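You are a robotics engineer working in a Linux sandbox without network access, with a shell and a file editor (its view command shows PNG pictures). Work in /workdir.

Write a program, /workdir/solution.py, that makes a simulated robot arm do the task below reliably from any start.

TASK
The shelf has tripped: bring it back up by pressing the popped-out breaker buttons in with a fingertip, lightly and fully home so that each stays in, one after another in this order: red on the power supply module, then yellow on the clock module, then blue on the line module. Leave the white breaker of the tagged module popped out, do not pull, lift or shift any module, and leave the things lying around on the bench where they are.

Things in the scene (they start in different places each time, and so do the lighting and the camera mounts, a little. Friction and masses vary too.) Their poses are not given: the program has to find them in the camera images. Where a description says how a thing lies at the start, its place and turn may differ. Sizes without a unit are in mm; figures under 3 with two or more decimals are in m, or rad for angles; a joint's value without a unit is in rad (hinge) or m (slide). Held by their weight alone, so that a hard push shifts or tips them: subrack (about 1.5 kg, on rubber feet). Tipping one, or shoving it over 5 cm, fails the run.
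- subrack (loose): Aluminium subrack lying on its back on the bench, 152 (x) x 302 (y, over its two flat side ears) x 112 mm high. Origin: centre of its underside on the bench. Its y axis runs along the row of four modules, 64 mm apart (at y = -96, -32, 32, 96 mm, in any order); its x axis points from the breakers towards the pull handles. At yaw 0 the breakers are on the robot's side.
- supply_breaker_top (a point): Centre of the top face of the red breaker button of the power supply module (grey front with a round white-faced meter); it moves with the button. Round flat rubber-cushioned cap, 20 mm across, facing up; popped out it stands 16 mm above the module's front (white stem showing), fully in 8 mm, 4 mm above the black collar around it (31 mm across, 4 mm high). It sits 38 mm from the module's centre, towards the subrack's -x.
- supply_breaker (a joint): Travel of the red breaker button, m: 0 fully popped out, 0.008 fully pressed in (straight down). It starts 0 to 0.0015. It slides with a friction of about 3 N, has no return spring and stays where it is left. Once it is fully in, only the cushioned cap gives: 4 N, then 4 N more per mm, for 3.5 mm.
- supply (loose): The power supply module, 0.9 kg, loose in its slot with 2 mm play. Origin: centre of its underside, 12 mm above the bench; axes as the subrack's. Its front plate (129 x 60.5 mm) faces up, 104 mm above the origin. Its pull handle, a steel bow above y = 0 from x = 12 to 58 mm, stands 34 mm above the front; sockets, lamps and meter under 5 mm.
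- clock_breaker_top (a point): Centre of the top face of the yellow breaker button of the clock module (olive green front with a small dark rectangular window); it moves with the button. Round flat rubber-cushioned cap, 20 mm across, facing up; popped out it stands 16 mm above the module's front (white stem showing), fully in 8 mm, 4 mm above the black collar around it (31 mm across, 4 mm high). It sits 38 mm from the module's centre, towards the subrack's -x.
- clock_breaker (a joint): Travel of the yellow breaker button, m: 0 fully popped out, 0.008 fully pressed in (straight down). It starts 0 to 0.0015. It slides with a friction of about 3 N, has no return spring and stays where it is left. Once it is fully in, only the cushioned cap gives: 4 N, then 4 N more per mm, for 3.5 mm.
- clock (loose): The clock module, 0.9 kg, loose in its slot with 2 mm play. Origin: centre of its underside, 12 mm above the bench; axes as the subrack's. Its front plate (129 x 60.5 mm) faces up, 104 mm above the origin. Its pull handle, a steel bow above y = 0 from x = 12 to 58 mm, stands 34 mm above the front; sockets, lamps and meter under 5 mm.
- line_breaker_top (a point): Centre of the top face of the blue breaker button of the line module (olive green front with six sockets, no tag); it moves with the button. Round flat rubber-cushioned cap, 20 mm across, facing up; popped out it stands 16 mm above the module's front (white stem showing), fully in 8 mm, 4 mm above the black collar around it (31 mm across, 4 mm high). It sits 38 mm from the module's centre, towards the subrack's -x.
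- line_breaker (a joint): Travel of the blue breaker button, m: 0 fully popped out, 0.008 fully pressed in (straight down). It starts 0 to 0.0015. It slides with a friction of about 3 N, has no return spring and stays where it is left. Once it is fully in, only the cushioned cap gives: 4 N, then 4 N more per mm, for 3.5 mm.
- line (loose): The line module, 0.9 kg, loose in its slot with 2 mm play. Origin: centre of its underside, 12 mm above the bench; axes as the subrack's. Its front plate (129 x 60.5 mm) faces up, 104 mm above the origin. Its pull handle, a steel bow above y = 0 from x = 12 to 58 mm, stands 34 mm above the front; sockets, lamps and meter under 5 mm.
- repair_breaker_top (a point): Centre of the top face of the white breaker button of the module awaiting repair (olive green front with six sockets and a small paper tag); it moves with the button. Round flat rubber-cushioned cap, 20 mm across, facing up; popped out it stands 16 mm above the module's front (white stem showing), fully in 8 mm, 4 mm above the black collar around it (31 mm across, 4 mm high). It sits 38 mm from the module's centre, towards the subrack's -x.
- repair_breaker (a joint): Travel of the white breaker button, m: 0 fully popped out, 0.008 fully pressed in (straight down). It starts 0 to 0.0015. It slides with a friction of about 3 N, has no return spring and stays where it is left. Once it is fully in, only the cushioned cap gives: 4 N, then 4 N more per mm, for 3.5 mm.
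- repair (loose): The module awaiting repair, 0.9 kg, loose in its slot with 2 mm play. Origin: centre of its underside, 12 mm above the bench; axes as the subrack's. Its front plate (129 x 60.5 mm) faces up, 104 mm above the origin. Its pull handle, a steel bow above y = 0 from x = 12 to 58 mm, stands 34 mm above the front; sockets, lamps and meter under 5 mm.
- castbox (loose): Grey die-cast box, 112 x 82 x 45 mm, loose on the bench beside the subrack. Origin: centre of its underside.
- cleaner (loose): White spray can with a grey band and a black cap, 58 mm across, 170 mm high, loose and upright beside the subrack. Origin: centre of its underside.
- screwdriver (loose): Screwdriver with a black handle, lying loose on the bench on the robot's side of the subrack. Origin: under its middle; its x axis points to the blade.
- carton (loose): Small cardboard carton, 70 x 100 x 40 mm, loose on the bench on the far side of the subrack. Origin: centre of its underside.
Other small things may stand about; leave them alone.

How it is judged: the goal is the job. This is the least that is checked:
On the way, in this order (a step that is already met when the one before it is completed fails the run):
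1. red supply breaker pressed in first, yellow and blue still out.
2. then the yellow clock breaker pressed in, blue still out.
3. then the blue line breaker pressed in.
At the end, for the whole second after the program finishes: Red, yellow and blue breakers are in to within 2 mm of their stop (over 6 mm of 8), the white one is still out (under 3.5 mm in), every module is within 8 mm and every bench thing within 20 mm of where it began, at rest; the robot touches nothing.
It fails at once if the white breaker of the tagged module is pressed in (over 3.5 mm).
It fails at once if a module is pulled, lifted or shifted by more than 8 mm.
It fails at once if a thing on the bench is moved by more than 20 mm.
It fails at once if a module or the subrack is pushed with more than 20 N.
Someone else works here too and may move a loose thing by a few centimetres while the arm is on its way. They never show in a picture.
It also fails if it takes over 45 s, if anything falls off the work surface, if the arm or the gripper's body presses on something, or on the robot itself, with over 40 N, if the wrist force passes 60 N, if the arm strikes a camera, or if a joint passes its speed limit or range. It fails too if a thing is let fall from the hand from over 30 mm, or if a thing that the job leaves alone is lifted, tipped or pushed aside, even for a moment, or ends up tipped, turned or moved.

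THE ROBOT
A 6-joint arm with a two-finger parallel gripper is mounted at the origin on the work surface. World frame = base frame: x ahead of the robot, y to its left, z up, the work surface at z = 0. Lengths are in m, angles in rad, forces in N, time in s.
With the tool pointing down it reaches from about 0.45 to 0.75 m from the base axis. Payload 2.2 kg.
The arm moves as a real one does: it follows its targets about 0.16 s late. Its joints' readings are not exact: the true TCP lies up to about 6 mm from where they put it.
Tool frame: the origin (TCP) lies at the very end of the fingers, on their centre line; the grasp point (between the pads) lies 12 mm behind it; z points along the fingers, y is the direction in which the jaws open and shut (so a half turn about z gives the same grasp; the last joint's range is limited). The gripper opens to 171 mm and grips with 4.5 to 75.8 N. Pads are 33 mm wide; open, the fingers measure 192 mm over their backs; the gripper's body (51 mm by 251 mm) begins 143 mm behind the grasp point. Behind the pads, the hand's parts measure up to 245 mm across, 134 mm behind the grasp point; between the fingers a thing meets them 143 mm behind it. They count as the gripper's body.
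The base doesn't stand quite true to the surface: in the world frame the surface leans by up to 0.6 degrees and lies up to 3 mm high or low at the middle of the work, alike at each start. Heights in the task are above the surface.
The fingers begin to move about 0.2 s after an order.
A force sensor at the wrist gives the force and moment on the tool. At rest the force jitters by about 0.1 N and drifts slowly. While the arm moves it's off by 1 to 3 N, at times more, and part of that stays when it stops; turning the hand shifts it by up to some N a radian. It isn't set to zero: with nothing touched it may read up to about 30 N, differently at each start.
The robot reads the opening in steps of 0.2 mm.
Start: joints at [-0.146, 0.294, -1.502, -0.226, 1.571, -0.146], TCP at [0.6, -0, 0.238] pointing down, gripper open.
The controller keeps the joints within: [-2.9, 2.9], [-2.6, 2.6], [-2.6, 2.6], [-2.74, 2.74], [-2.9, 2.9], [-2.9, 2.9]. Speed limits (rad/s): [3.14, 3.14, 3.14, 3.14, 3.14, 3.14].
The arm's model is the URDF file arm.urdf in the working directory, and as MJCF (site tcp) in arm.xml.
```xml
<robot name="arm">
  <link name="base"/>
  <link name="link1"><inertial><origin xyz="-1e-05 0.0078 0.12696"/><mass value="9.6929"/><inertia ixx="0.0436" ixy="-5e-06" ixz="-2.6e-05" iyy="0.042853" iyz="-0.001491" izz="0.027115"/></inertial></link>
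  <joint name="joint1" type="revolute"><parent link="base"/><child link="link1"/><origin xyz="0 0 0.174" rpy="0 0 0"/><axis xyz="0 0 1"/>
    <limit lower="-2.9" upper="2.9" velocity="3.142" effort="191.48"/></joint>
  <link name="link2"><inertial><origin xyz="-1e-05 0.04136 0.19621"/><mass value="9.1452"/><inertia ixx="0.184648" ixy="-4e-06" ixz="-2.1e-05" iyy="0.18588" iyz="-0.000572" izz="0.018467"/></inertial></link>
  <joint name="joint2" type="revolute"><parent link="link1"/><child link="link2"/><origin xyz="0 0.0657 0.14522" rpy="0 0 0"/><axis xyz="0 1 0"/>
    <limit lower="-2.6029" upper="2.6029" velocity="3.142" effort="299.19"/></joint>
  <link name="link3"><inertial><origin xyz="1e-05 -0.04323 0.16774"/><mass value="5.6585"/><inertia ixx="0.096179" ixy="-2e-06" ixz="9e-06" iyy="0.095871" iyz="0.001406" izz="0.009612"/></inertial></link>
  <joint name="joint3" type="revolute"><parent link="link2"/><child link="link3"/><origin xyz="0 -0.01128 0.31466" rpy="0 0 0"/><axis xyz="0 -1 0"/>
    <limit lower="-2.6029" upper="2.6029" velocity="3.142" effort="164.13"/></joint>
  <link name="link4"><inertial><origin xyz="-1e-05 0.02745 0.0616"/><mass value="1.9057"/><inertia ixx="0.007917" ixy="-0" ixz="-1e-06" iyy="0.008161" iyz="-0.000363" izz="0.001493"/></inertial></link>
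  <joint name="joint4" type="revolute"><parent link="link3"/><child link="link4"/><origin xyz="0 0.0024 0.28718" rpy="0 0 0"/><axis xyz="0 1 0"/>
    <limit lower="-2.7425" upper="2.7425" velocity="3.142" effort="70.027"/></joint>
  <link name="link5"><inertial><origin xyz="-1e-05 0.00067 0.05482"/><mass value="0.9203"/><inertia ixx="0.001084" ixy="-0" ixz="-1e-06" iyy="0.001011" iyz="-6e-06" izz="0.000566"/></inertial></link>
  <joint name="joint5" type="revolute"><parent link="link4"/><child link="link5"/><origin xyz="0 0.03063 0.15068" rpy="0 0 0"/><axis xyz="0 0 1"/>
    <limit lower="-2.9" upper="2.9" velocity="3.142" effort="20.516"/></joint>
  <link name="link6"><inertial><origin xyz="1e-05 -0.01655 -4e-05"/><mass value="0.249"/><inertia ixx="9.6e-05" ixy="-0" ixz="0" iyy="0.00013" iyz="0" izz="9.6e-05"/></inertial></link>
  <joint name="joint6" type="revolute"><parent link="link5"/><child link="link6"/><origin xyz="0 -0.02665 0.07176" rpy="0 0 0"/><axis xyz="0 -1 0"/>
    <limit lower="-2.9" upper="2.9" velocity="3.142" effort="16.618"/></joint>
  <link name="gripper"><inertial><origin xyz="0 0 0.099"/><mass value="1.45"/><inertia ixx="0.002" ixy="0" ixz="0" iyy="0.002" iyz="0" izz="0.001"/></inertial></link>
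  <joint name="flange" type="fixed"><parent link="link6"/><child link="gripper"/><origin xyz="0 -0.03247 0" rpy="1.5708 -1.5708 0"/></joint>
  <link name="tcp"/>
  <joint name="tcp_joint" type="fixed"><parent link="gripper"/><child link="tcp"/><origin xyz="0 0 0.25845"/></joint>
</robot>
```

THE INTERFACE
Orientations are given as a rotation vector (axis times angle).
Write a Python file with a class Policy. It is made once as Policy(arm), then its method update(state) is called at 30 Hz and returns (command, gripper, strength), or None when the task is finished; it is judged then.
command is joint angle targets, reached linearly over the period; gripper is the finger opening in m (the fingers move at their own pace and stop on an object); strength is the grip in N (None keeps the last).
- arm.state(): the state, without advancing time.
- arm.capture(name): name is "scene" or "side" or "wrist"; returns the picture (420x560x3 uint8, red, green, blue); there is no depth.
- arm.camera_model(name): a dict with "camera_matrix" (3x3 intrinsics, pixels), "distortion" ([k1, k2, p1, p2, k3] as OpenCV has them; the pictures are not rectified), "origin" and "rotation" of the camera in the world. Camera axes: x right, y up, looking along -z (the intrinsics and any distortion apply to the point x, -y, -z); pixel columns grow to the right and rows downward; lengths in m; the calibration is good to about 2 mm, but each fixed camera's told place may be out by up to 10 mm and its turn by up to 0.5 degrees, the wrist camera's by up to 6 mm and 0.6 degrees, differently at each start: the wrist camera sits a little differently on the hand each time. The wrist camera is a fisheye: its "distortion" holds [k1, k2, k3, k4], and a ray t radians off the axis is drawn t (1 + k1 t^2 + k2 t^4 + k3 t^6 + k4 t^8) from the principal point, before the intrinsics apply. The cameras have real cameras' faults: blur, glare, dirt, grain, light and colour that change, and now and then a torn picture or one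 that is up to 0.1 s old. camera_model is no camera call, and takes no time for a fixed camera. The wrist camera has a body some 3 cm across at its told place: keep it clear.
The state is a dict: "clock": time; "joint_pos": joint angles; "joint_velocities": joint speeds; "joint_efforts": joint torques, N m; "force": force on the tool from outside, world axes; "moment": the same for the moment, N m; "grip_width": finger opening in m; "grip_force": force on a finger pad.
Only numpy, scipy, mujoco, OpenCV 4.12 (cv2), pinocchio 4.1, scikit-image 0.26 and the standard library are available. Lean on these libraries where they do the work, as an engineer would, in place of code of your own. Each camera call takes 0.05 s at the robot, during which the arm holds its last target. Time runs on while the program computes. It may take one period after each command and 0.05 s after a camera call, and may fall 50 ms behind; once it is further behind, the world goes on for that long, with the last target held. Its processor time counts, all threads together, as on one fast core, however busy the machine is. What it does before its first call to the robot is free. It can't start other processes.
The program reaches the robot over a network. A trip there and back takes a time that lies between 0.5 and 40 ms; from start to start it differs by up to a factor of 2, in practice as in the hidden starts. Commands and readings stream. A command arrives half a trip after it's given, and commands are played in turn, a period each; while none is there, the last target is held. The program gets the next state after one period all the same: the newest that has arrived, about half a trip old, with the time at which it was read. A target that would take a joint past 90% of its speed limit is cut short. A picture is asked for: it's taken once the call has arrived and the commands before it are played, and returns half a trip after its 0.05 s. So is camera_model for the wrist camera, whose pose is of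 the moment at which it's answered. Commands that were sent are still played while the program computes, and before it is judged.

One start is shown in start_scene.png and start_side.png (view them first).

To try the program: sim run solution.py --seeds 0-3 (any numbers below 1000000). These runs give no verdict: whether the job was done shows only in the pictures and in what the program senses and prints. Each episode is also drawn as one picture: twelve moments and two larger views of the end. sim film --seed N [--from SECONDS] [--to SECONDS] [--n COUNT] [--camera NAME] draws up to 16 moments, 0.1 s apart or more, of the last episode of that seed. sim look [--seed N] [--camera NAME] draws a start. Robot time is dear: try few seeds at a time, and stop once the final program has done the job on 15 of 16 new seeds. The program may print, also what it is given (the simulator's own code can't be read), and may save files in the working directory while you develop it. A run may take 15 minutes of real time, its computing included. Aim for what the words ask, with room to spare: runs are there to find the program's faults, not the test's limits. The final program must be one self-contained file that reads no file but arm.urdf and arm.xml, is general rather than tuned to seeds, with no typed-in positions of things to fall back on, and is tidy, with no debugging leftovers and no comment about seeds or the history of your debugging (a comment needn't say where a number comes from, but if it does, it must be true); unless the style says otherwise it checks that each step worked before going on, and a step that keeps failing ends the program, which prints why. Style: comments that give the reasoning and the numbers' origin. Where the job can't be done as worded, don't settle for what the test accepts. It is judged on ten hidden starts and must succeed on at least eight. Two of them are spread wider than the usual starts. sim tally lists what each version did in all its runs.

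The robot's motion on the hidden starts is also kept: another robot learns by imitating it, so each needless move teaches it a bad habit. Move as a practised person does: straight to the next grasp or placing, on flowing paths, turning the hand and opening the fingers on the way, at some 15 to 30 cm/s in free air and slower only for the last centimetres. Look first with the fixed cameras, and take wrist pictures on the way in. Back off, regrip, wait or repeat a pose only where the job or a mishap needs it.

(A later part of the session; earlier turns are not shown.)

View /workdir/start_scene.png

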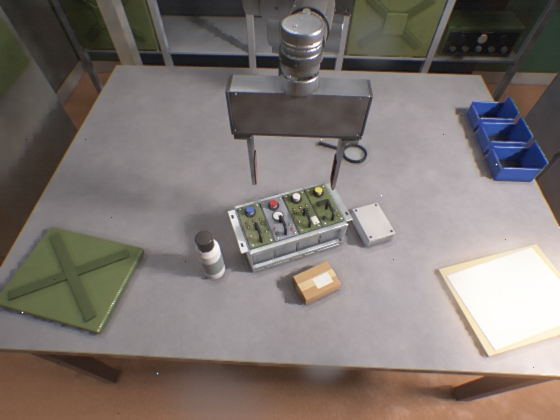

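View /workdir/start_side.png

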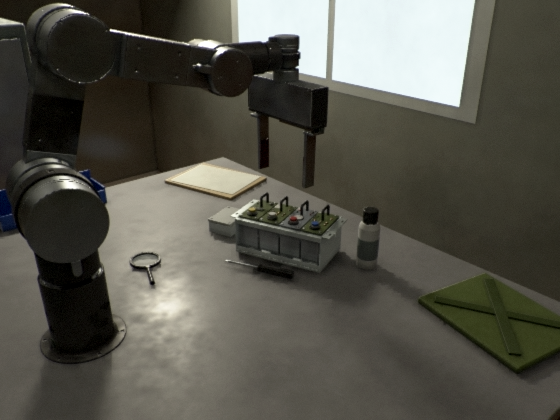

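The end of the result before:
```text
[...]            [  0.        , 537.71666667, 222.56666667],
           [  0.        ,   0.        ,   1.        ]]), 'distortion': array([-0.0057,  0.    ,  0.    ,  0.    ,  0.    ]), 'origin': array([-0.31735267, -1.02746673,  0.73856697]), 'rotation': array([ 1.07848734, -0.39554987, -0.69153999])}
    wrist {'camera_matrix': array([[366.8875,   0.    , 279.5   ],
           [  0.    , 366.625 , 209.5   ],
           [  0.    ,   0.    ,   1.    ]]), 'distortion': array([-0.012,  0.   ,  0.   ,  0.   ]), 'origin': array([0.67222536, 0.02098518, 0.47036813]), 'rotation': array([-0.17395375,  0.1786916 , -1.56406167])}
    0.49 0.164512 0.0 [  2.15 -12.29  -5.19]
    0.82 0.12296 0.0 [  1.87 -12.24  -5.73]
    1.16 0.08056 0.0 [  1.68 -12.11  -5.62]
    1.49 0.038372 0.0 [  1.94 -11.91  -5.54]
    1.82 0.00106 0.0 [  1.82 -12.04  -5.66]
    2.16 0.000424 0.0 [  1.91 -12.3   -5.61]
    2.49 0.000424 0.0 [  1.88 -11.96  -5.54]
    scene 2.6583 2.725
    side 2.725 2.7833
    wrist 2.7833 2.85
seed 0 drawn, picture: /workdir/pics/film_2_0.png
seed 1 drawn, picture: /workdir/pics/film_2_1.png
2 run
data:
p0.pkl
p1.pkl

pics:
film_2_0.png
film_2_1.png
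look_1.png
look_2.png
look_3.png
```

```bash
cd /workdir; cat > dev/v.py <<'E'
import pickle,cv2,numpy as np,mujoco
from scipy.spatial.transform import Rotation as R
m=mujoco.MjModel.from_xml_path('arm.xml');d=mujoco.MjData(m)
rows=[]
for k in (0,1):
    rec,st=pickle.load(open(f'data/p{k}.pkl','rb'))
    rows.append(np.hstack([rec[2][1],rec[5][1]]))
    for r in (rec[2],rec[5]):
        d.qpos[:]=r[3]['joint_pos'];mujoco.mj_kinematics(m,d)
        p=d.site_xpos[0];Rt=d.site_xmat[0].reshape(3,3)
        print(p,Rt.round(3),Rt.T@(r[2]['origin']-p),(Rt.T@R.from_rotvec(r[2]['rotation']).as_matrix()).round(4))
cv2.imwrite('pics/a.png',cv2.resize(np.vstack(rows),None,fx=1.5,fy=1.5,interpolation=cv2.INTER_CUBIC)[:,:,::-1])
cv2.imwrite('pics/b.png',np.hstack([cv2.resize(rec[4][1][40:260,190:400],None,fx=4,fy=4,interpolation=cv2.INTER_CUBIC),cv2.resize(rec[3][1][60:280,190:400],None,fx=4,fy=4,interpolation=cv2.INTER_CUBIC)])[:,:,::-1])
E
python dev/v.py
```

View /workdir/pics/a.png

View /workdir/pics/b.png

```text
[0.59441443 0.0008099  0.23218797] [[ 1.    -0.    -0.015]
 [-0.    -1.     0.002]
 [-0.015 -0.002 -1.   ]] [ 0.0741175  -0.02075134 -0.23930598] [[-7.000e-04  9.782e-01  2.076e-01]
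 [ 1.000e+00  6.000e-04  7.000e-04]
 [ 6.000e-04  2.076e-01 -9.782e-01]]
[0.59442093 0.00084961 0.23226148] [[ 1.    -0.    -0.015]
 [ 0.    -1.     0.002]
 [-0.015 -0.002 -1.   ]] [ 0.07411946 -0.02074207 -0.23930265] [[-7.000e-04  9.782e-01  2.076e-01]
 [ 1.000e+00  6.000e-04  7.000e-04]
 [ 6.000e-04  2.076e-01 -9.782e-01]]
[0.59441299 0.00082282 0.23218871] [[ 1.    -0.    -0.015]
 [-0.    -1.     0.002]
 [-0.015 -0.002 -1.   ]] [ 0.07412021 -0.02074131 -0.23930279] [[-7.000e-04  9.782e-01  2.076e-01]
 [ 1.000e+00  6.000e-04  7.000e-04]
 [ 6.000e-04  2.076e-01 -9.782e-01]]
[0.59442512 0.00084752 0.23226917] [[ 1.    -0.    -0.015]
 [ 0.    -1.     0.002]
 [-0.015 -0.002 -1.   ]] [ 0.07411833 -0.02074931 -0.23929874] [[-7.000e-04  9.782e-01  2.076e-01]
 [ 1.000e+00  6.000e-04  7.000e-04]
 [ 6.000e-04  2.076e-01 -9.782e-01]]
```

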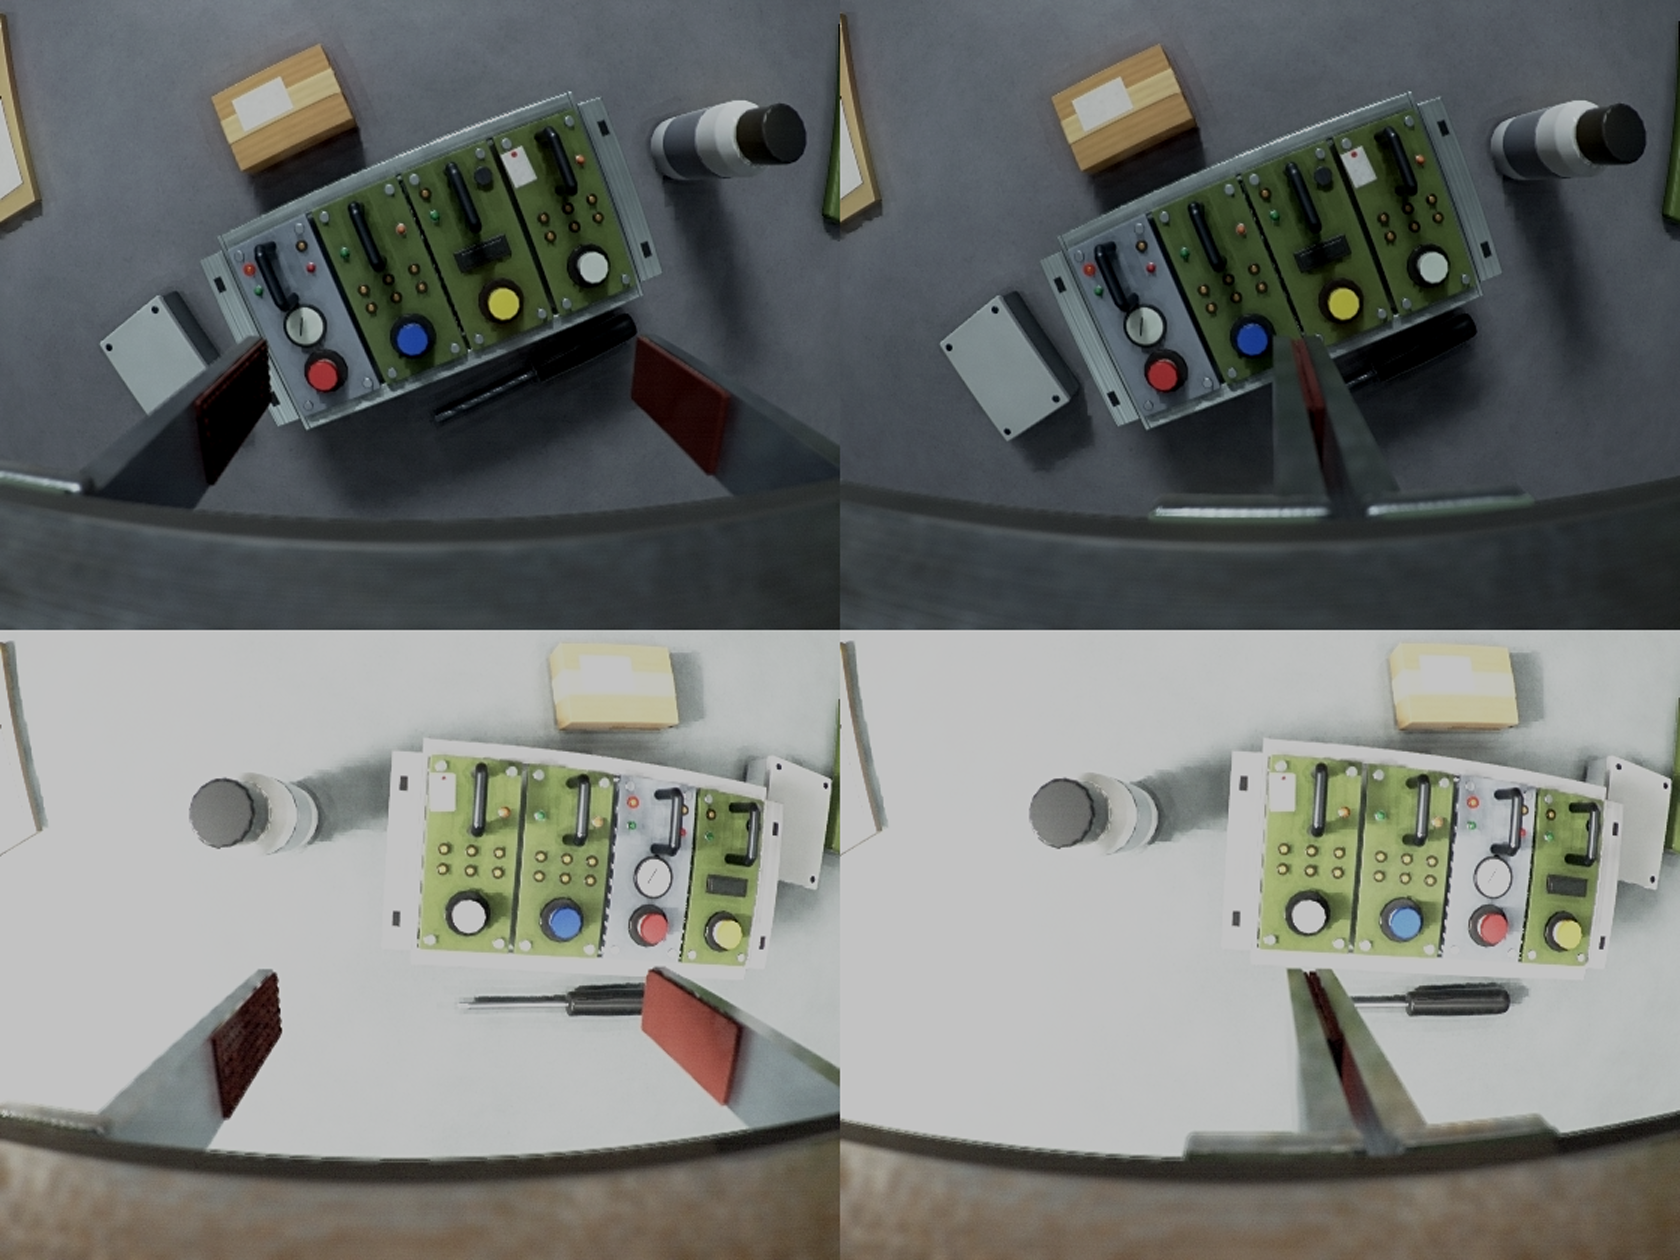

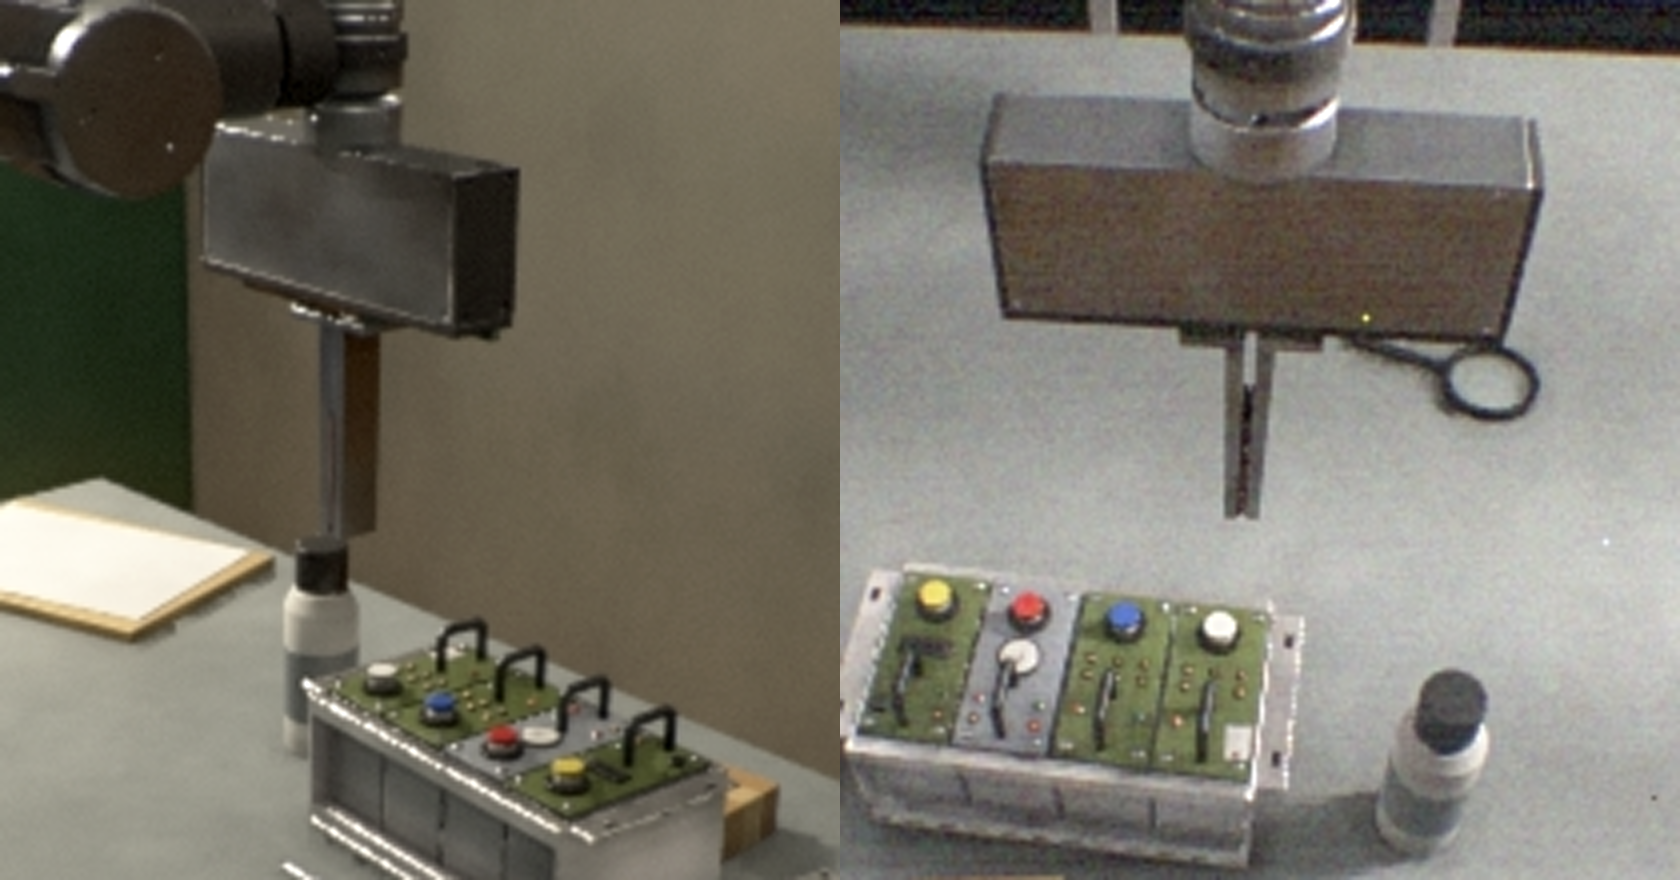

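```bash
cd /workdir; mkdir -p data/look; time (for s in $(seq 10 33); do for c in wrist scene; do sim look --seed $s --camera $c >/dev/null; mv pics/look_$s.png data/look/${c}_$s.png; done; done)
python -c "
import cv2,numpy as np
ims=[cv2.resize(cv2.imread(f'data/look/wrist_{s}.png')[:340],None,fx=.8,fy=.8,interpolation=cv2.INTER_AREA) for s in range(10,34)]
cv2.imwrite('pics/a.png',np.vstack([np.hstack(ims[i:i+4]) for i in range(0,24,4)]))
ims=[cv2.resize(cv2.imread(f'data/look/scene_{s}.png')[130:300,170:400],None,fx=1.9,fy=1.9) for s in range(10,34)]
cv2.imwrite('pics/b.png',np.vstack([np.hstack(ims[i:i+4]) for i in range(0,24,4)]))
"
```

View /workdir/pics/a.png

View /workdir/pics/b.png

```text
mv: cannot stat 'pics/look_10.png': No such file or directory
mv: cannot stat 'pics/look_10.png': No such file or directory
mv: cannot stat 'pics/look_11.png': No such file or directory
mv: cannot stat 'pics/look_11.png': No such file or directory
mv: cannot stat 'pics/look_12.png': No such file or directory
mv: cannot stat 'pics/look_12.png': No such file or directory
mv: cannot stat 'pics/look_13.png': No such file or directory
mv: cannot stat 'pics/look_13.png': No such file or directory
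mv: cannot stat 'pics/look_14.png': No such file or directory
mv: cannot stat 'pics/look_14.png': No such file or directory
mv: cannot stat 'pics/look_15.png': No such file or directory
mv: cannot stat 'pics/look_16.png': No such file or directory
mv: cannot stat 'pics/look_17.png': No such file or directory
mv: cannot stat 'pics/look_18.png': No such file or directory
mv: cannot stat 'pics/look_19.png': No such file or directory
mv: cannot stat 'pics/look_20.png': No such file or directory
mv: cannot stat 'pics/look_21.png': No such file or directory
mv: cannot stat 'pics/look_22.png': No such file or directory
mv: cannot stat 'pics/look_23.png': No such file or directory
mv: cannot stat 'pics/look_24.png': No such file or directory
mv: cannot stat 'pics/look_25.png': No such file or directory
mv: cannot stat 'pics/look_26.png': No such file or directory
mv: cannot stat 'pics/look_27.png': No such file or directory
mv: cannot stat 'pics/look_28.png': No such file or directory
mv: cannot stat 'pics/look_29.png': No such file or directory
mv: cannot stat 'pics/look_30.png': No such file or directory
mv: cannot stat 'pics/look_31.png': No such file or directory
mv: cannot stat 'pics/look_32.png': No such file or directory
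mv: cannot stat 'pics/look_33.png': No such file or directory

real	0m55.106s
user	0m1.232s
sys	0m0.356s
[ WARN:0@0.008] global loadsave.cpp:275 findDecoder imread_('data/look/wrist_10.png'): can't open/read file: check file path/integrity
Traceback (most recent call last):
  File "<string>", line 3, in <module>
    ims=[cv2.resize(cv2.imread(f'data/look/wrist_{s}.png')[:340],None,fx=.8,fy=.8,interpolation=cv2.INTER_AREA) for s in range(10,34)]
                    ~~~~~~~~~~~~~~~~~~~~~~~~~~~~~~~~~~~~~~^^^^^^
TypeError: 'NoneType' object is not subscriptable
```

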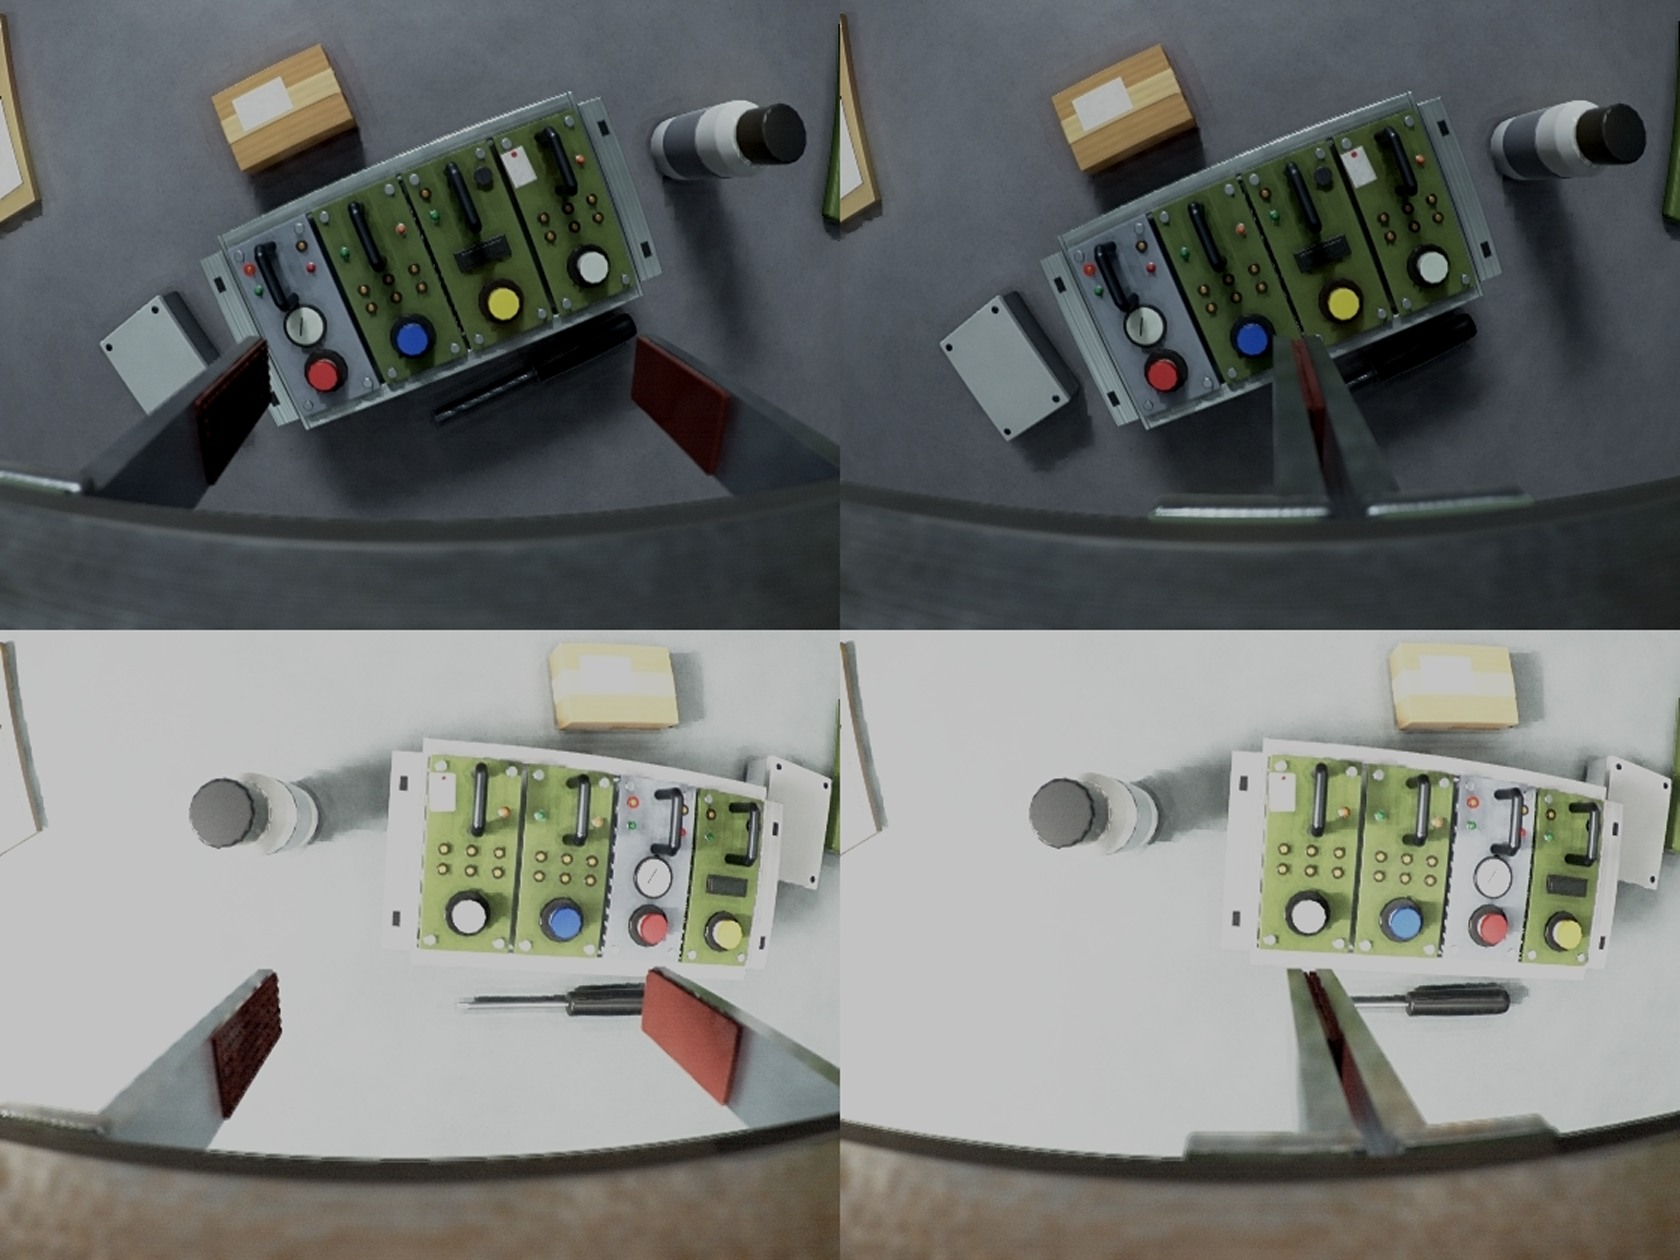

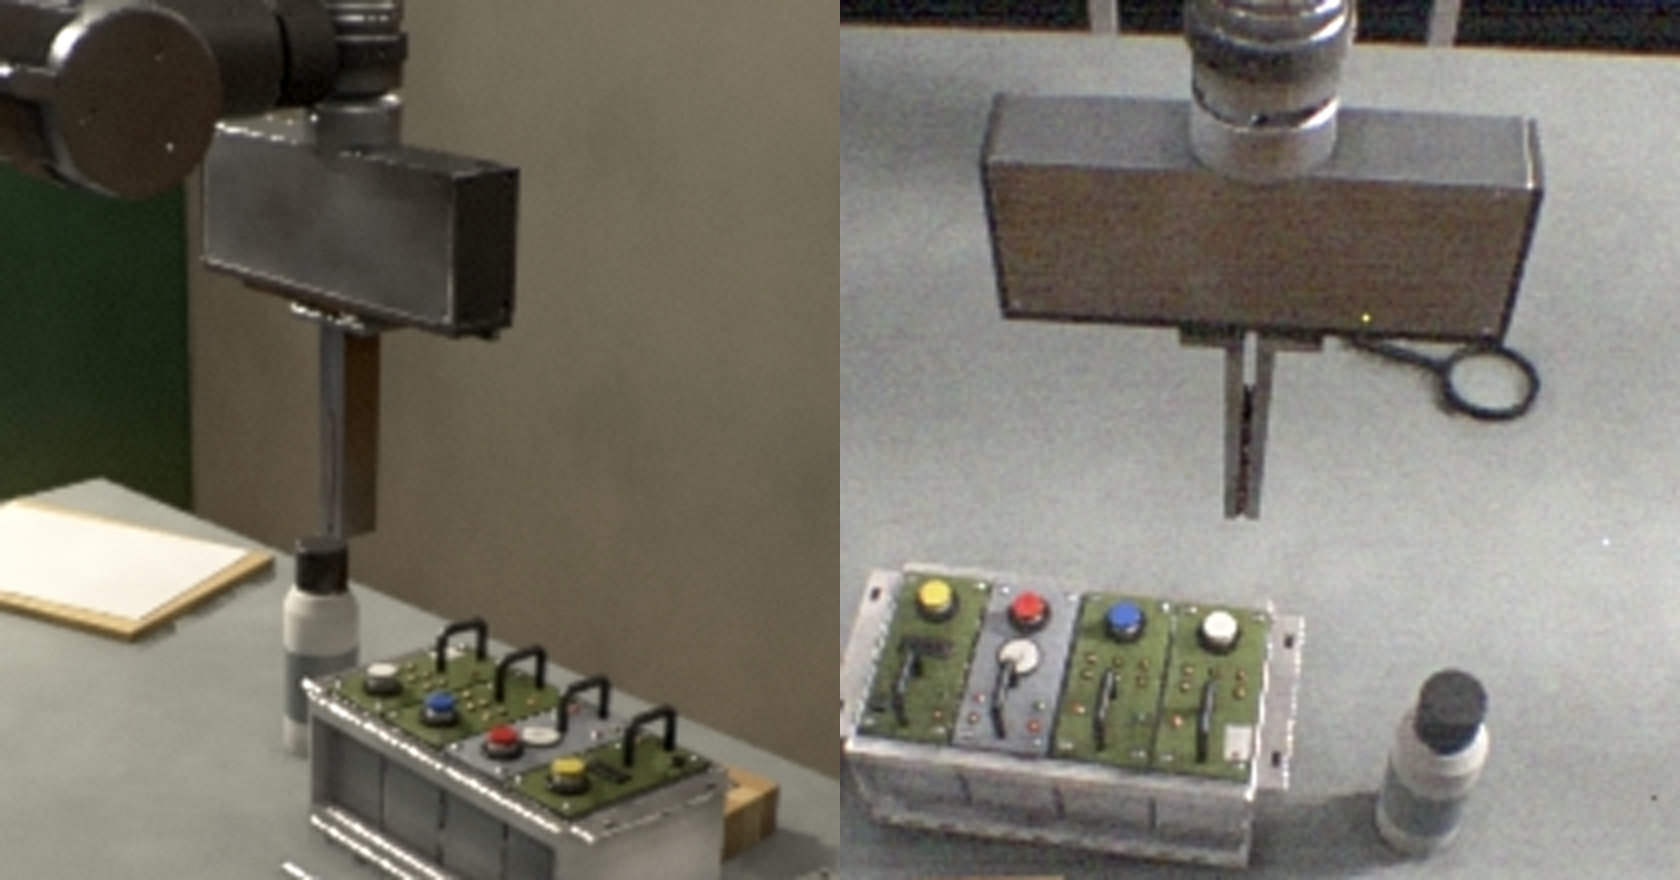

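```bash
cd /workdir; ls -tr data/look pics | tr '\n' ' '; mkdir -p data/l2; i=0; for f in $(ls -tr data/look/*.png pics/look_*.png | tail -48); do s=$((10+i/2)); if [ $((i%2)) = 0 ]; then c=wrist; else c=scene; fi; cp $f data/l2/${c}_$s.png; i=$((i+1)); done; rm -r data/look; mv data/l2 data/look
python -c "
import cv2,numpy as np
ims=[cv2.resize(cv2.imread(f'data/look/wrist_{s}.png')[:340],None,fx=.8,fy=.8,interpolation=cv2.INTER_AREA) for s in range(10,34)]
cv2.imwrite('pics/a.png',np.vstack([np.hstack(ims[i:i+4]) for i in range(0,24,4)]))
ims=[cv2.resize(cv2.imread(f'data/look/scene_{s}.png')[130:300,170:400],None,fx=1.9,fy=1.9) for s in range(10,34)]
cv2.imwrite('pics/b.png',np.vstack([np.hstack(ims[i:i+4]) for i in range(0,24,4)]))
"
```

View /workdir/pics/a.png

View /workdir/pics/b.png

```text
data/look: scene_15.png wrist_16.png wrist_17.png wrist_18.png wrist_19.png wrist_20.png wrist_21.png wrist_22.png wrist_23.png wrist_24.png wrist_25.png wrist_26.png wrist_27.png wrist_28.png wrist_29.png wrist_30.png wrist_31.png wrist_32.png wrist_33.png  pics: look_1.png look_2.png look_3.png film_2_0.png film_2_1.png a.png b.png look_4.png look_5.png look_6.png look_7.png look_8.png look_9.png look_10.png look_11.png look_12.png look_13.png look_14.png look_34.png look_35.png look_36.png look_37.png look_38.png look_39.png look_40.png look_41.png look_42.png look_43.png look_44.png look_45.png look_46.png look_47.png look_48.png look_49.png look_50.png look_51.png
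```

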